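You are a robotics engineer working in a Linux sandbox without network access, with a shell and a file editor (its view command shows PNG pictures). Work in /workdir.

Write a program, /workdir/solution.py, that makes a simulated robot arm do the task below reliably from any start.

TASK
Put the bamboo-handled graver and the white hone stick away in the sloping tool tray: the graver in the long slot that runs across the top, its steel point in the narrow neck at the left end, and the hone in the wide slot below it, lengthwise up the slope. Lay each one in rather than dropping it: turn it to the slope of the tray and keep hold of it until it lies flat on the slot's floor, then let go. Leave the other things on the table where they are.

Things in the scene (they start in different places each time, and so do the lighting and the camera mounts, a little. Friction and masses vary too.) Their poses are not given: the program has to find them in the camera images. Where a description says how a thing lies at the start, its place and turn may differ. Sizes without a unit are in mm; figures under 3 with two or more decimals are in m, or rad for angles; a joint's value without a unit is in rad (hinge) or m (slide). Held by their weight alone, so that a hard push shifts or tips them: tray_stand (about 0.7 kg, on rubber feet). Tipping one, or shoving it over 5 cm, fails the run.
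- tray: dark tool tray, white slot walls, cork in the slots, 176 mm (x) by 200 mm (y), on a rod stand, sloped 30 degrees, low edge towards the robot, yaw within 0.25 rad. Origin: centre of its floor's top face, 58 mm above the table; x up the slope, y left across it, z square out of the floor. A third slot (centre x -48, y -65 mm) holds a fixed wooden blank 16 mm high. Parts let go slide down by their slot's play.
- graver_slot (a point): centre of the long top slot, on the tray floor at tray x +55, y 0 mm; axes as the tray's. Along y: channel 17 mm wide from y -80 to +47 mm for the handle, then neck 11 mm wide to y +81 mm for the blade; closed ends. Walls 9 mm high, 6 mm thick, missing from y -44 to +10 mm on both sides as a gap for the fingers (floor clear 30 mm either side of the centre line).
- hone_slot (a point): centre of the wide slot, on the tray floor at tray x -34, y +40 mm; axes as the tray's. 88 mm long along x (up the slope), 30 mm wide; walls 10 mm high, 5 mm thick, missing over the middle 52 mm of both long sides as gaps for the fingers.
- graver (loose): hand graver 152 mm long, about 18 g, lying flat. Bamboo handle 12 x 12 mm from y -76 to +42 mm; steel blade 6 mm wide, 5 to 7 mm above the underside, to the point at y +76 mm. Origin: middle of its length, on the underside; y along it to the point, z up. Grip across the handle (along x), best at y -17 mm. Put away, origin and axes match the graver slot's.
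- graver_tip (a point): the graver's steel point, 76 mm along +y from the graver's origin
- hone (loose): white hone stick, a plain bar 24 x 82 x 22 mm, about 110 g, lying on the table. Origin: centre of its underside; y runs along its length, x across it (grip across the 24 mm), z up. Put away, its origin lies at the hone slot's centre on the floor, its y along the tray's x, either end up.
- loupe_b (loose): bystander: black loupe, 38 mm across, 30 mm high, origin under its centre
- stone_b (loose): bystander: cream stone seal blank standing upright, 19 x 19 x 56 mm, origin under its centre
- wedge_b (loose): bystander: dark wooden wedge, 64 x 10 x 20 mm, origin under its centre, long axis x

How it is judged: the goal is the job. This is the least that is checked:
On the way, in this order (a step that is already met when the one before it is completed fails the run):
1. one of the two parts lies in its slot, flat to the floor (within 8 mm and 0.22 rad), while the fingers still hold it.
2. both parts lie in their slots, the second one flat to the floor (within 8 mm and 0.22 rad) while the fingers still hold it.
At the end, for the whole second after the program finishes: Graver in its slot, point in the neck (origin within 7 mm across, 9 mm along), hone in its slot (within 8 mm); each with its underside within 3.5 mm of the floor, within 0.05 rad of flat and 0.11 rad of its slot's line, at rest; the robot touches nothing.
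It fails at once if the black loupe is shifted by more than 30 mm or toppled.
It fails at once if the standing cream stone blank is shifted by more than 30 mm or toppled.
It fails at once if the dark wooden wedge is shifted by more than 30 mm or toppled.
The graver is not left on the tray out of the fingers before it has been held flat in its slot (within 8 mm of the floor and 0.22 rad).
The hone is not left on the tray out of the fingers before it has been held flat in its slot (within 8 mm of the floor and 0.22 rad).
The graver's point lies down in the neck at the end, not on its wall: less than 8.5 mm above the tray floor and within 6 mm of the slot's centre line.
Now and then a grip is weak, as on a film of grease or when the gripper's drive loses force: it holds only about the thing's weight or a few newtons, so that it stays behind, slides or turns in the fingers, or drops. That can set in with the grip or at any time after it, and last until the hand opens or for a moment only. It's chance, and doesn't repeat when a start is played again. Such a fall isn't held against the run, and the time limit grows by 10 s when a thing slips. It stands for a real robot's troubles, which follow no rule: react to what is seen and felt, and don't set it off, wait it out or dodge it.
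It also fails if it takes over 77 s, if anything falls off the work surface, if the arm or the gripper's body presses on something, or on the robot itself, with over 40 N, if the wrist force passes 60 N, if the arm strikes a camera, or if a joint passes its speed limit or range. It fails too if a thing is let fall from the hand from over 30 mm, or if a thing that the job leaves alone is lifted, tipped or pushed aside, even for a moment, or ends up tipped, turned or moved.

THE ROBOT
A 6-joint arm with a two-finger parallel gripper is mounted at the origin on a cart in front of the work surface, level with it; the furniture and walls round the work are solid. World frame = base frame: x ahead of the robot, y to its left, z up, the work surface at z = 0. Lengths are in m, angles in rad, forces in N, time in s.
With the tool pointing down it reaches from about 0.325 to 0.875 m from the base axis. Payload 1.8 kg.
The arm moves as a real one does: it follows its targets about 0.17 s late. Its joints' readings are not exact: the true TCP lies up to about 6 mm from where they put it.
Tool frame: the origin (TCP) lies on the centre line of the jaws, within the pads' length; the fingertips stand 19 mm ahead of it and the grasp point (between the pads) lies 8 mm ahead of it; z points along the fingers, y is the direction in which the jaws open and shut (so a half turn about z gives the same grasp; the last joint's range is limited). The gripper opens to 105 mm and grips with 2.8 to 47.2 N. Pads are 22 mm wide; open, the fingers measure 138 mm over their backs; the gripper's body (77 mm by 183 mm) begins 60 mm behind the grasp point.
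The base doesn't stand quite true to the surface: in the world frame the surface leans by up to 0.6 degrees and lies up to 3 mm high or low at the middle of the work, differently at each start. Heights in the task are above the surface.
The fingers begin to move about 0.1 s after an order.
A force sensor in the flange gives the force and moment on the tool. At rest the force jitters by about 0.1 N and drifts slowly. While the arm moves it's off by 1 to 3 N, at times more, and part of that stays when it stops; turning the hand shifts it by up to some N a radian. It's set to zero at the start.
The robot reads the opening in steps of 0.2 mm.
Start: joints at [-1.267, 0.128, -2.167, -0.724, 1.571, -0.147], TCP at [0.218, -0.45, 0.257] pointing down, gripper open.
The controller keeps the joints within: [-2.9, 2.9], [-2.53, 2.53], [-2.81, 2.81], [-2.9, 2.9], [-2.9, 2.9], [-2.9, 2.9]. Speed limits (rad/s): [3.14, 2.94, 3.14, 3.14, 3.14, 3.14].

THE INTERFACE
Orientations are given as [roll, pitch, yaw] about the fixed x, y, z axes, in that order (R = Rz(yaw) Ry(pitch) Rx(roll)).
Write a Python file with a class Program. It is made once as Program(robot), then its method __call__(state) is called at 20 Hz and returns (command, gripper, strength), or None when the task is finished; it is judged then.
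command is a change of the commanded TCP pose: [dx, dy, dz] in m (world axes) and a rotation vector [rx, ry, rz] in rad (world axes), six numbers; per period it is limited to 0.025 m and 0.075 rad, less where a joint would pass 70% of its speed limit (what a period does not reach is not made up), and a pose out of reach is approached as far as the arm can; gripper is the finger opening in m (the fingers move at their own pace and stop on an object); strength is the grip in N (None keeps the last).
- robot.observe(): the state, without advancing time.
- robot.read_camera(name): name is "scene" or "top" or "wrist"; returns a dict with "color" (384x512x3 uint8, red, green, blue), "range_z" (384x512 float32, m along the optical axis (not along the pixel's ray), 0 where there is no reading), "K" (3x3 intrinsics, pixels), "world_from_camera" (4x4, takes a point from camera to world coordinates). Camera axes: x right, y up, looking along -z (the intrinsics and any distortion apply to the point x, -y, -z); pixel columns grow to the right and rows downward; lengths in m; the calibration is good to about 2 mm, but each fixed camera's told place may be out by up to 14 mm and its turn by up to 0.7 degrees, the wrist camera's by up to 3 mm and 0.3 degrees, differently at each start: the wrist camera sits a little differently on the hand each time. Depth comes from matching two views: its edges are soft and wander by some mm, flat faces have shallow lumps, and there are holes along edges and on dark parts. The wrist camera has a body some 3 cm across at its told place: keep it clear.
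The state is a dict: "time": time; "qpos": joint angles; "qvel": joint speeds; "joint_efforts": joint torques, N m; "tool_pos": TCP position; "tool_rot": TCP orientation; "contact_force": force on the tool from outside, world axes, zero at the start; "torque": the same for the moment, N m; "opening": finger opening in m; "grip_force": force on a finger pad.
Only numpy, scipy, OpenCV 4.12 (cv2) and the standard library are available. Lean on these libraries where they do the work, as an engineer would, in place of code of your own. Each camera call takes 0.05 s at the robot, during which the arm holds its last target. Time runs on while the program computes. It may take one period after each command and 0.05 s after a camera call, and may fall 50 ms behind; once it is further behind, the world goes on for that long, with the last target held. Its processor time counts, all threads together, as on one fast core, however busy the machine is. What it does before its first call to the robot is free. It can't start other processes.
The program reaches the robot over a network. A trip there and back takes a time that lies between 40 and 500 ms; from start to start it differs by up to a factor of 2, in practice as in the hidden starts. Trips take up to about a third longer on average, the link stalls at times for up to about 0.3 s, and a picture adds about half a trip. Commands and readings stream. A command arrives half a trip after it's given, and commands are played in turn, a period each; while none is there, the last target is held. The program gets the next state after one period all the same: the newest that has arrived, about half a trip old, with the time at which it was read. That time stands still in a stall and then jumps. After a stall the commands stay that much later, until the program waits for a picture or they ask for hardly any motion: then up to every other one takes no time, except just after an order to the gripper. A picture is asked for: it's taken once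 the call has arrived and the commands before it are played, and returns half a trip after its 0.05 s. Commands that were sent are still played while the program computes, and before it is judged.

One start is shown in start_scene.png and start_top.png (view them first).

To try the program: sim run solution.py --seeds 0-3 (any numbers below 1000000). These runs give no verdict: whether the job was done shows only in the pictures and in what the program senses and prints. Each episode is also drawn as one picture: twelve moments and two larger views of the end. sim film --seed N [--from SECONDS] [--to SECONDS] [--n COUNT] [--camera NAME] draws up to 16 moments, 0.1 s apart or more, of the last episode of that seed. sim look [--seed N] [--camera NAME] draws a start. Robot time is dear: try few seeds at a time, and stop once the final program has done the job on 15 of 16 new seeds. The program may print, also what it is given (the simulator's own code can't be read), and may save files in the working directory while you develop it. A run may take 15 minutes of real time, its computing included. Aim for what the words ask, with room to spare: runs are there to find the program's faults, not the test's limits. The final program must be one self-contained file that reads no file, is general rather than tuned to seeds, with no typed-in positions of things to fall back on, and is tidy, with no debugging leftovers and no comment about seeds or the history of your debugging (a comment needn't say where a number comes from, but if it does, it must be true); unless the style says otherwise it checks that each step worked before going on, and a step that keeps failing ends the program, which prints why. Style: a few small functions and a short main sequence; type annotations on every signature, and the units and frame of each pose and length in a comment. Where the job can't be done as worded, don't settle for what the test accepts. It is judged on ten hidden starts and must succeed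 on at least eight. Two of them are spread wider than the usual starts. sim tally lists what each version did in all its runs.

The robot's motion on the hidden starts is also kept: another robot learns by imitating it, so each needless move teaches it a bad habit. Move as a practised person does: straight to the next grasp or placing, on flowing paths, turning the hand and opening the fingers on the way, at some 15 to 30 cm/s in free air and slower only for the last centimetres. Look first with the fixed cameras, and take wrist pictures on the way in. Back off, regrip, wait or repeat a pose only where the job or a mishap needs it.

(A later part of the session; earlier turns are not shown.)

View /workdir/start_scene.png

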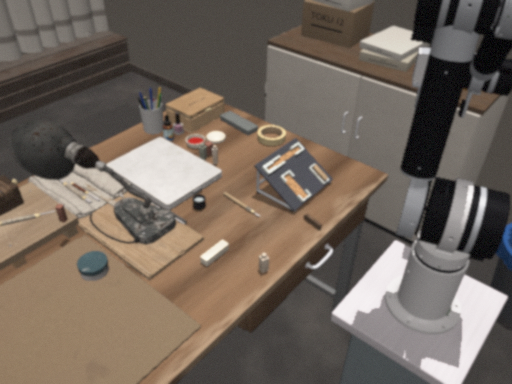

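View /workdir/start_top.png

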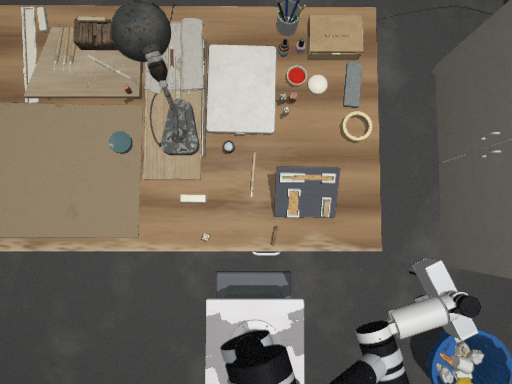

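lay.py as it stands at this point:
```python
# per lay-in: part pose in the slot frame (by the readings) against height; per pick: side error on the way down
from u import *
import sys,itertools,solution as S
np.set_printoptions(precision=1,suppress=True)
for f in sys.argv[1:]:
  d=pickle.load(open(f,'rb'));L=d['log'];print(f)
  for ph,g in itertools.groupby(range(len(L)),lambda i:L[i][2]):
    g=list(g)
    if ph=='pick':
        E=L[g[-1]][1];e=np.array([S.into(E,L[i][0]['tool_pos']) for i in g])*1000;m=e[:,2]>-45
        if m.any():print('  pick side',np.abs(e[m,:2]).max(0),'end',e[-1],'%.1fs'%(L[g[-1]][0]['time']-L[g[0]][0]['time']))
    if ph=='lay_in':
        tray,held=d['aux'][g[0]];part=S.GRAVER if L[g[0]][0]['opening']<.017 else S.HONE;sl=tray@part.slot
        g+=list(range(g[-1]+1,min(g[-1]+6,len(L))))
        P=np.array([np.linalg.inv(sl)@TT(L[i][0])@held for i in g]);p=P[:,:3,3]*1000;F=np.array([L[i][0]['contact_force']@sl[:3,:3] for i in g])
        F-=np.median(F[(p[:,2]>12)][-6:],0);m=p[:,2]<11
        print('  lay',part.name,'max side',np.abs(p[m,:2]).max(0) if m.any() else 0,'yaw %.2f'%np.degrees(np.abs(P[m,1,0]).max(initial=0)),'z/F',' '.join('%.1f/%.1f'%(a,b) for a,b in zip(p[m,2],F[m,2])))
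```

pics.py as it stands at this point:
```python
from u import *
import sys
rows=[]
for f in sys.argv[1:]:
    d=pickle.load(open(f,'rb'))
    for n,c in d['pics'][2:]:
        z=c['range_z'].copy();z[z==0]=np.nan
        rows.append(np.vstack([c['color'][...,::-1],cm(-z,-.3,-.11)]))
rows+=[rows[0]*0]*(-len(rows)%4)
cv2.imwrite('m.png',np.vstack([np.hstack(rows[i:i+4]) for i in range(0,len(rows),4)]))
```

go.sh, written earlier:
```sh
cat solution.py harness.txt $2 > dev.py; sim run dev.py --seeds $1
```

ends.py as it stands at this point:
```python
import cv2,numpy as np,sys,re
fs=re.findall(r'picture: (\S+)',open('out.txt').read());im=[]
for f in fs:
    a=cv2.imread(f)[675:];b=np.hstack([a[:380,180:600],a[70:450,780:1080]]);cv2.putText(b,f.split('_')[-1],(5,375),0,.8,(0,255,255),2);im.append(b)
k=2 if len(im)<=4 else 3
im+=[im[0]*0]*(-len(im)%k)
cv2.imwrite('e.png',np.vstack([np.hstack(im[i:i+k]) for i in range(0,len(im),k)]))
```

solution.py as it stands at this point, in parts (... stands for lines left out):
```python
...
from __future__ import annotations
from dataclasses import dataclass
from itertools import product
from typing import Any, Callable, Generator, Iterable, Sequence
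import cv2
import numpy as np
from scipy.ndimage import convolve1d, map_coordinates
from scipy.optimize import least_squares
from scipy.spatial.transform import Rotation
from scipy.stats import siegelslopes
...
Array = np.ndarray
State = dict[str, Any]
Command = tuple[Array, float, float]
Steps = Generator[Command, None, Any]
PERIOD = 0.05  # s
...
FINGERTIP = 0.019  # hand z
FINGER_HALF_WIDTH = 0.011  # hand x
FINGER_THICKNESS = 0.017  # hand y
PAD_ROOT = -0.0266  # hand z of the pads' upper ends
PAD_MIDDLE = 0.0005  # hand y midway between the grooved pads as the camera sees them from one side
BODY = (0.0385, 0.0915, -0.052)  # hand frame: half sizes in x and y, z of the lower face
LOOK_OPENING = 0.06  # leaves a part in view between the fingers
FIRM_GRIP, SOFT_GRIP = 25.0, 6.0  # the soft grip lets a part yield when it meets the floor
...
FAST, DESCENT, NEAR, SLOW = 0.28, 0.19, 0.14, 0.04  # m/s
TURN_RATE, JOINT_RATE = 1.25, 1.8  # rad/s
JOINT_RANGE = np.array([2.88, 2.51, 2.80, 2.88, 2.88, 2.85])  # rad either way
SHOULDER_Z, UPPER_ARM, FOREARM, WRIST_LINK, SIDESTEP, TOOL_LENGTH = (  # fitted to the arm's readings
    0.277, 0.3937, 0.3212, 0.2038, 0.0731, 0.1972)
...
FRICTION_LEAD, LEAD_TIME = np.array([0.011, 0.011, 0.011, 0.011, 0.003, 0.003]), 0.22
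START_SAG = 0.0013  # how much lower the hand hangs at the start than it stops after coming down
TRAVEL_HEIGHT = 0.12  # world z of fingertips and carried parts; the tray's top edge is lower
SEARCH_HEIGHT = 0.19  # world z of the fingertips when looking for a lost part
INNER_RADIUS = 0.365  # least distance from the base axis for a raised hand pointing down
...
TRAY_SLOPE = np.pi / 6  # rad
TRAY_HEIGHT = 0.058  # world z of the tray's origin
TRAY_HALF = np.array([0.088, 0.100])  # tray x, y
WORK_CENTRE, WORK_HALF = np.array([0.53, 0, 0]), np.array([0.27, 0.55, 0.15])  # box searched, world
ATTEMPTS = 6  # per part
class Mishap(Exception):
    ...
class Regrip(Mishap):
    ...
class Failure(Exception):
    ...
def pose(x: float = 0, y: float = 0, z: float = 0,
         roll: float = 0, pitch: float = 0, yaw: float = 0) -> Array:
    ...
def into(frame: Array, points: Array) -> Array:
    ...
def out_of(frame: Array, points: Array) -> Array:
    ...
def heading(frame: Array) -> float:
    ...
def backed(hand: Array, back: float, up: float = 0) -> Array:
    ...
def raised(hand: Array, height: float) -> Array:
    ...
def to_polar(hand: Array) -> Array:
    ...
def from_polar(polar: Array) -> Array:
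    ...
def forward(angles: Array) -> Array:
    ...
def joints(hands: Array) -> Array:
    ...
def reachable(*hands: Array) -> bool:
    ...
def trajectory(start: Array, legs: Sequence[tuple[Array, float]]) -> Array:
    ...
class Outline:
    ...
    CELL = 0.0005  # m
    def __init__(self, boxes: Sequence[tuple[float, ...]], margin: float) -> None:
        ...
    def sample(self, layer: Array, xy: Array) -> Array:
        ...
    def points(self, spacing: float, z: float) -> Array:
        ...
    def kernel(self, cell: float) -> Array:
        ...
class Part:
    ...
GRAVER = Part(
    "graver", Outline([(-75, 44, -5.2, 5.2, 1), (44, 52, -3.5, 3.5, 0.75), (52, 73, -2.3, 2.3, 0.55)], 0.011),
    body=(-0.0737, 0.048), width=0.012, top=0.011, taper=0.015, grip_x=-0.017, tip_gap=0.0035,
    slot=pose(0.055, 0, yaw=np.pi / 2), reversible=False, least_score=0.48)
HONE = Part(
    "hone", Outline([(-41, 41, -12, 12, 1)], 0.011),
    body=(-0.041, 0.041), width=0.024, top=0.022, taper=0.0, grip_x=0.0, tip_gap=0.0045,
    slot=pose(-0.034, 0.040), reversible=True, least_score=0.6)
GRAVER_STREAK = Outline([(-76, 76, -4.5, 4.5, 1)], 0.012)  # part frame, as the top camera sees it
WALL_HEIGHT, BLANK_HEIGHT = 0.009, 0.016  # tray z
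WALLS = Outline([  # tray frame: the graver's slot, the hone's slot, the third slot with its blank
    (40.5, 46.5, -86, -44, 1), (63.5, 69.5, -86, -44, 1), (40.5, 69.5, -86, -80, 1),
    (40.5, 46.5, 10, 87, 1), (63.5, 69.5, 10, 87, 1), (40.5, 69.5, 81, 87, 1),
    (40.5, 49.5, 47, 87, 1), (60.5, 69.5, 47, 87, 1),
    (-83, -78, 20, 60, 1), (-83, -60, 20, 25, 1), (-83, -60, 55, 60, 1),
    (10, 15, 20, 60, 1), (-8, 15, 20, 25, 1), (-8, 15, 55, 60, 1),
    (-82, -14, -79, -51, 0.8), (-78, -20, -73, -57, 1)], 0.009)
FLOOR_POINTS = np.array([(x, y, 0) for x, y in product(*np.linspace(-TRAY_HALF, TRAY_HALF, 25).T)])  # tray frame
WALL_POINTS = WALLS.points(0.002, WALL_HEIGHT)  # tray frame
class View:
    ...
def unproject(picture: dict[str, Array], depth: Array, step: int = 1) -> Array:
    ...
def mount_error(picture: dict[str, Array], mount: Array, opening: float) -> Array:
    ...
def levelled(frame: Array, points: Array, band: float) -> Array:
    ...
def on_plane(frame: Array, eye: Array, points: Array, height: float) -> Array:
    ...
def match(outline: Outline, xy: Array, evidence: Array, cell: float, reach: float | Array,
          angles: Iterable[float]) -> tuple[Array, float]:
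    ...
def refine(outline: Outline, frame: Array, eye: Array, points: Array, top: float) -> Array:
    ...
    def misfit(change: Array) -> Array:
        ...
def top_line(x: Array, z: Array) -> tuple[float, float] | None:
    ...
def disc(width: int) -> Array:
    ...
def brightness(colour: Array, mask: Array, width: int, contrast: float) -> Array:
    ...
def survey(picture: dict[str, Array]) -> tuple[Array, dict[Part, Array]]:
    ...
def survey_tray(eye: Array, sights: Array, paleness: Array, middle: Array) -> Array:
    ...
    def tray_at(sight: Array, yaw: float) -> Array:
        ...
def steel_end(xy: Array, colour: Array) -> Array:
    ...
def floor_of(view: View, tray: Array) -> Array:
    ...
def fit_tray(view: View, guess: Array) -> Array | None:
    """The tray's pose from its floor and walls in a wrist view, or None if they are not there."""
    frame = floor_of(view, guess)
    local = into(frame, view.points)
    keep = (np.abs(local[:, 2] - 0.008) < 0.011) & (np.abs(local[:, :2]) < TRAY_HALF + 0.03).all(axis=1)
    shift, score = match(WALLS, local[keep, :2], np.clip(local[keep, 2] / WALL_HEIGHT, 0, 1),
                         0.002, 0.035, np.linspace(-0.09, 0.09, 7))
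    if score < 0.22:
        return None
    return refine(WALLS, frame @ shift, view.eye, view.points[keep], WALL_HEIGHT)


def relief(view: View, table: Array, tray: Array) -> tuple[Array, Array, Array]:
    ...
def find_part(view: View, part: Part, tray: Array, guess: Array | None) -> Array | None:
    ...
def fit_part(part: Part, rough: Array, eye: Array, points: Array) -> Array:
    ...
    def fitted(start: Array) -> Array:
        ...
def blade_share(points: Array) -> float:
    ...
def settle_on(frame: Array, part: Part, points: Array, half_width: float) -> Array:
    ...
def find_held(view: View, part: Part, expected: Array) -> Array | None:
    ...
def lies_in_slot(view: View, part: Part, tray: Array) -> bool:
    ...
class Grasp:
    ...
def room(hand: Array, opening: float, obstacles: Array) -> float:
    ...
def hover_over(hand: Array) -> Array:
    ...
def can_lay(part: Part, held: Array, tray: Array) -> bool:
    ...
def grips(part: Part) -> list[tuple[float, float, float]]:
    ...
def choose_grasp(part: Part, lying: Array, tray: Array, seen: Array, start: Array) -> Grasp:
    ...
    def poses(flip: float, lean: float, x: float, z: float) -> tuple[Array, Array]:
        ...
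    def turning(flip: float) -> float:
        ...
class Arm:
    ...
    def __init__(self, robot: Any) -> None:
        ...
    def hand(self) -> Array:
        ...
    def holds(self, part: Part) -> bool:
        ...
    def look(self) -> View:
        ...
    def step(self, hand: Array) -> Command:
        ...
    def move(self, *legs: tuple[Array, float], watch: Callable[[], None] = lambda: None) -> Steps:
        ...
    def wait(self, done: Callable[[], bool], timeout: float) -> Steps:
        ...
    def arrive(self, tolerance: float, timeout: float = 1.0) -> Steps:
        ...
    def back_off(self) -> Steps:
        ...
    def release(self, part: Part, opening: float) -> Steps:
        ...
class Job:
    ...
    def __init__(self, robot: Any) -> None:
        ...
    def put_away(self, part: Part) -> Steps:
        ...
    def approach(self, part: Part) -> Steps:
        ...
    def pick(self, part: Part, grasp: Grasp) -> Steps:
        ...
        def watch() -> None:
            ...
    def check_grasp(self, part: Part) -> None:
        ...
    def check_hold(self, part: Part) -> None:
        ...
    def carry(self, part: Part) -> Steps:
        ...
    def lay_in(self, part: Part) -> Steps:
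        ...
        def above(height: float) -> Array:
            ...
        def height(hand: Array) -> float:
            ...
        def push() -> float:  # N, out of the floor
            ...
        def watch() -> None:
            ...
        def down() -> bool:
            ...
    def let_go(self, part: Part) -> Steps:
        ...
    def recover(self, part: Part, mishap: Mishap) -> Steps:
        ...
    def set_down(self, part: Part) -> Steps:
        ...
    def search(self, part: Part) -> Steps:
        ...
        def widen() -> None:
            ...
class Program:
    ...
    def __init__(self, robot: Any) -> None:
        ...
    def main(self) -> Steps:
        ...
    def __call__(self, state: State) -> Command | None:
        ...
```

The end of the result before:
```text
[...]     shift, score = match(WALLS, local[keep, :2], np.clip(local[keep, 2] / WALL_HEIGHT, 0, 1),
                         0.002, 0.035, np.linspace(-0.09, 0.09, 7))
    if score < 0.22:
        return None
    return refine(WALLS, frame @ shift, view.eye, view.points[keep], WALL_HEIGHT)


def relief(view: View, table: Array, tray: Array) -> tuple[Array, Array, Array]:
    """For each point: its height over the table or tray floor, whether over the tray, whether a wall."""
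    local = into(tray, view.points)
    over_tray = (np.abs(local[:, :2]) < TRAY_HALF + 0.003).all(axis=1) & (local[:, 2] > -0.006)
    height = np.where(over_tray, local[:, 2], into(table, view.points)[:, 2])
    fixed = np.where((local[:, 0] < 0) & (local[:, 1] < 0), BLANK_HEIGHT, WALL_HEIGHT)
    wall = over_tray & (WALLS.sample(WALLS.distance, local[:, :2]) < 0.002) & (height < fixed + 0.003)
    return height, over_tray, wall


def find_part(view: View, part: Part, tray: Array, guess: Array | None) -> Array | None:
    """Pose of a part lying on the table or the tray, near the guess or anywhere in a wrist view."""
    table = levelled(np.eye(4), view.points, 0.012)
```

```bash
cd /workdir; sed -i 's/if score < 0.22:/if score < 0.2:/' solution.py; cat > ends.py <<'E'
import cv2,numpy as np,re
fs=re.findall(r'picture: (\S+)',open('out.txt').read());im=[]
for f in fs:
    A=cv2.imread(f);a=A[675:]
    z=lambda t:cv2.resize(t[60:200,70:260],(258,190),interpolation=cv2.INTER_CUBIC)
    b=np.hstack([a[:380,200:600],np.vstack([z(A[:225,:300]),z(A[450:675,900:])])]);cv2.putText(b,f.split('_')[-1],(5,375),0,.8,(0,255,255),2);im.append(b)
k=3
im+=[im[0]*0]*(-len(im)%k)
cv2.imwrite('e.png',np.vstack([np.hstack(im[i:i+k]) for i in range(0,len(im),k)]))
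E
sim run solution.py --seeds 1000-1005 | tee out.txt | grep -v drawn; python3 ends.py
```

View /workdir/e.png

```text
seed 1000: ran (21.96 s, 0.17 s of it while the program computed)
  peaks (forces smoothed over 0.04 s; joint_speed as a share of its limit): {'wrist_N': 9.88, 'joint_speed': 0.51}
seed 1001: ran (29.31 s, 0.16 s of it while the program computed)
  peaks (forces smoothed over 0.04 s; joint_speed as a share of its limit): {'wrist_N': 9.51, 'joint_speed': 0.52}
  printed:
    graver: it cannot be laid in from this grasp
seed 1002: ran (29.63 s, 0.17 s of it while the program computed)
  peaks (forces smoothed over 0.04 s; joint_speed as a share of its limit): {'wrist_N': 10.26, 'joint_speed': 0.48}
  printed:
    graver: it slipped out of the fingers
    hone: it slipped out of the fingers
seed 1003: ran (21.89 s, 0.17 s of it while the program computed)
  peaks (forces smoothed over 0.04 s; joint_speed as a share of its limit): {'wrist_N': 11.54, 'joint_speed': 0.57}
seed 1004: ran (22.2 s, 0.18 s of it while the program computed)
  peaks (forces smoothed over 0.04 s; joint_speed as a share of its limit): {'wrist_N': 9.35, 'joint_speed': 0.39}
seed 1005: ran (20.48 s, 0.16 s of it while the program computed)
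  peaks (forces smoothed over 0.04 s; joint_speed as a share of its limit): {'wrist_N': 11.76, 'joint_speed': 0.34}
6 run
```

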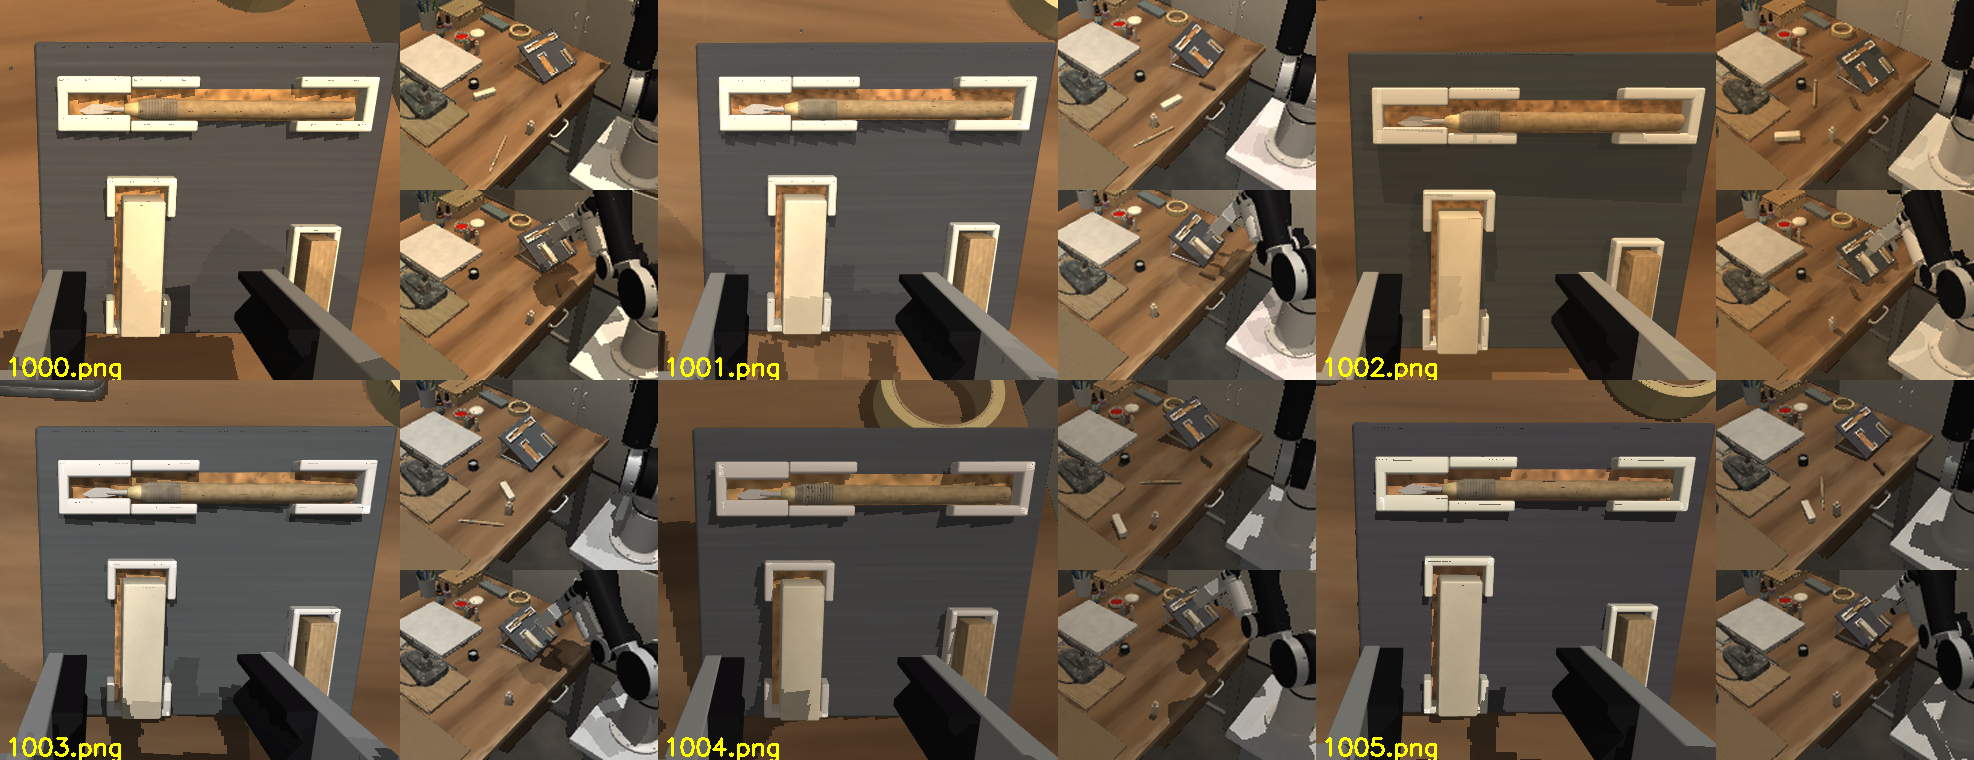

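```bash
cd /workdir; sim film --seed 1002 --from 4 --to 22 --n 16 | tail -1; cp $(ls -t pics/*.png | head -1) f.png; bash go.sh 1001,1002 | tee o1.txt; python3 lay.py $(grep -o 'data/r.*pkl' o1.txt) | cut -c1-170;  python3 pics.py $(grep -o 'data/r.*pkl' o1.txt | head -1)
```

View /workdir/m.png

```text
picture: /workdir/pics/part_0_1002.png
seed 1001: ran (33.68 s, 0.16 s of it while the program computed)
  peaks (forces smoothed over 0.04 s; joint_speed as a share of its limit): {'wrist_N': 10.39, 'joint_speed': 0.52}
  printed:
      3.6 find_part 27ms graver [360.3 251.2  -2.8   0.8   0.   71. ] vs guess [14.9  9.8 -2.8  0.8  0.  -1. ]
      3.6 choose_grasp 52ms [ 18.3  -0.   22.5 180.    0.  180. ] open 32 yaw -1.90 room 7
    graver: it cannot be laid in from this grasp
     10.5 fit_tray 12ms None
     10.5 find_part 48ms graver [359.7 251.8  -3.    0.8  -0.4  71.1] vs guess None
     11.4 find_part 27ms graver [359.8 252.2  -2.7   0.8  -0.8  71.3] vs guess [ 0.4  0.   0.3 -0.  -0.4  0.2]
     11.4 choose_grasp 4ms [ -9.    0.   22.5 180.    0.  180. ] open 23 yaw -1.90 room 6
     16.1 find_held 0ms in expected [-1.7 -0.   0.5  0.   0.6 -0. ]
     16.1 fit_tray 24ms [ 484.1 -168.    53.4    0.7  -29.5    7.9] vs guess [ 0.4 -4.1 -5.5  0.4  0.5 -0.6]
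          ends [-1.1 -0.8]
     20.4 find_part 16ms hone [406.8 103.2  -2.9   0.8  -0.3  76.4] vs guess [-0.6 -1.7 -2.9  0.8 -0.3  1.4]
     20.4 choose_grasp 4ms [ -0.   -0.   23.5 180.    0.   -0. ] open 44 yaw -1.81 room 18
    hone: it slipped out of the fingers
     23.9 fit_tray 12ms None
     23.9 find_part 28ms hone [402.2 101.9  -3.    0.8  -0.2  76.3] vs guess None
     24.8 find_part 22ms hone [402.1 101.6  -3.    0.8  -0.2  76.3] vs guess [-0.3 -0.1 -0.   0.   0.1 -0.1]
     24.8 choose_grasp 4ms [ -0.   -0.   23.5 180.    0.   -0. ] open 44 yaw -1.81 room 55
     29.1 find_held 0ms in expected [ 0.6 -0.  -0.4 -0.   0.2 -0. ]
     29.1 fit_tray 24ms [ 484.6 -168.    53.8    0.4  -29.4    7.8] vs guess [ 0.6 -0.1  0.1 -0.3  0.  -0. ]
          ends [-0.2 -0.2]
    data/r2160573_2812.pkl
seed 1002: ran (22.37 s, 0.16 s of it while the program computed)
  peaks (forces smoothed over 0.04 s; joint_speed as a share of its limit): {'wrist_N': 11.76, 'joint_speed': 0.48}
  printed:
      3.1 find_part 30ms graver [539.9  53.7  -3.   -0.4  -0.4 -50.1] vs guess [-18.5   0.6  -3.   -0.4  -0.4   0.9]
      3.1 choose_grasp 8ms [   9.    -0.    22.5 -180.     0.     0. ] open 32 yaw -0.87 room 7
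      8.1 find_held 0ms in expected [ 0.3 -0.  -0.6 -0.   0.8 -0. ]
      8.1 fit_tray 24ms [ 458.6 -161.7   57.5   -0.2  -29.7   -4.1] vs guess [-1.6  0.6  0.4 -0.8  0.3 -1.1]
          ends [-0.9 -0.7]
     14.0 find_part 20ms hone [459.8 275.4  -3.3   0.1   0.9  46.1] vs guess [-1.7 -3.  -3.3  0.1  0.9  1.1]
     14.0 choose_grasp 4ms [   0.    -0.    23.5 -180.     0.     0. ] open 44 yaw 0.80 room 30
     18.1 find_held 4ms in expected [ 0.6 -0.  -0.7 -0.   0.4 -0. ]
     18.1 fit_tray 24ms [ 458.4 -161.5   57.4   -0.   -29.5   -4.2] vs guess [-0.2  0.2  0.   0.2  0.3 -0. ]
          ends [-0.2 -0.2]
    data/r2160481_2813.pkl
seed 1001 drawn, picture: /workdir/pics/film_38_1001.png
seed 1002 drawn, picture: /workdir/pics/film_38_1002.png
2 run
data/r2160573_2812.pkl
  pick side [3.9 1.3] end [ 0.3 -0.5  2. ] 2.6s
  pick side [6.3 2.8] end [ 0.5 -0.3  0. ] 2.1s
  lay graver max side [0.8 0.4] yaw 0.03 z/F 9.8/-0.3 8.3/-0.4 6.0/-0.0 4.2/-0.2 2.8/-0.3 1.2/-0.2 0.2/-0.1 -0.3/5.4 -0.3/4.8 -0.3/5.4 -0.3/5.4 -0.3/5.3
  pick side [1.8 2.2] end [-1.7  0.4 -0.6] 1.9s
  pick side [1.3 4. ] end [ 0.  -0.1 -0.6] 1.8s
  lay hone max side [0.5 0.6] yaw 0.03 z/F 8.1/0.5 7.7/0.8 7.3/0.5 7.3/0.5 7.3/0.5 7.3/0.5 3.2/0.4 1.7/-0.0 0.7/-0.1 -0.2/12.5 -0.5/12.5 -0.7/11.4 -0.8/10.8 -0.8/10.9
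data/r2160481_2813.pkl
  pick side [2.3 1.3] end [ 0.6  0.  -0.1] 2.1s
  lay graver max side [0.9 0.6] yaw 0.05 z/F 10.6/0.2 8.4/0.1 6.5/0.6 4.7/-0.1 3.0/-0.1 1.7/-0.2 0.4/-0.0 -0.3/0.4 -0.6/0.4 -0.8/0.4 -0.8/0.7 -0.8/0.7 -0.8/0.5 -0.8/1.2 -
  pick side [1.3 2. ] end [ 0.5 -0.7 -0.6] 1.7s
  lay hone max side [2.  0.6] yaw 0.14 z/F 11.0/-0.2 9.8/-0.1 7.8/0.3 5.7/-0.3 4.0/-0.1 2.2/-0.5 1.0/0.0 0.4/1.9 0.0/7.5 0.0/9.6 0.0/8.8 -0.2/0.5
```

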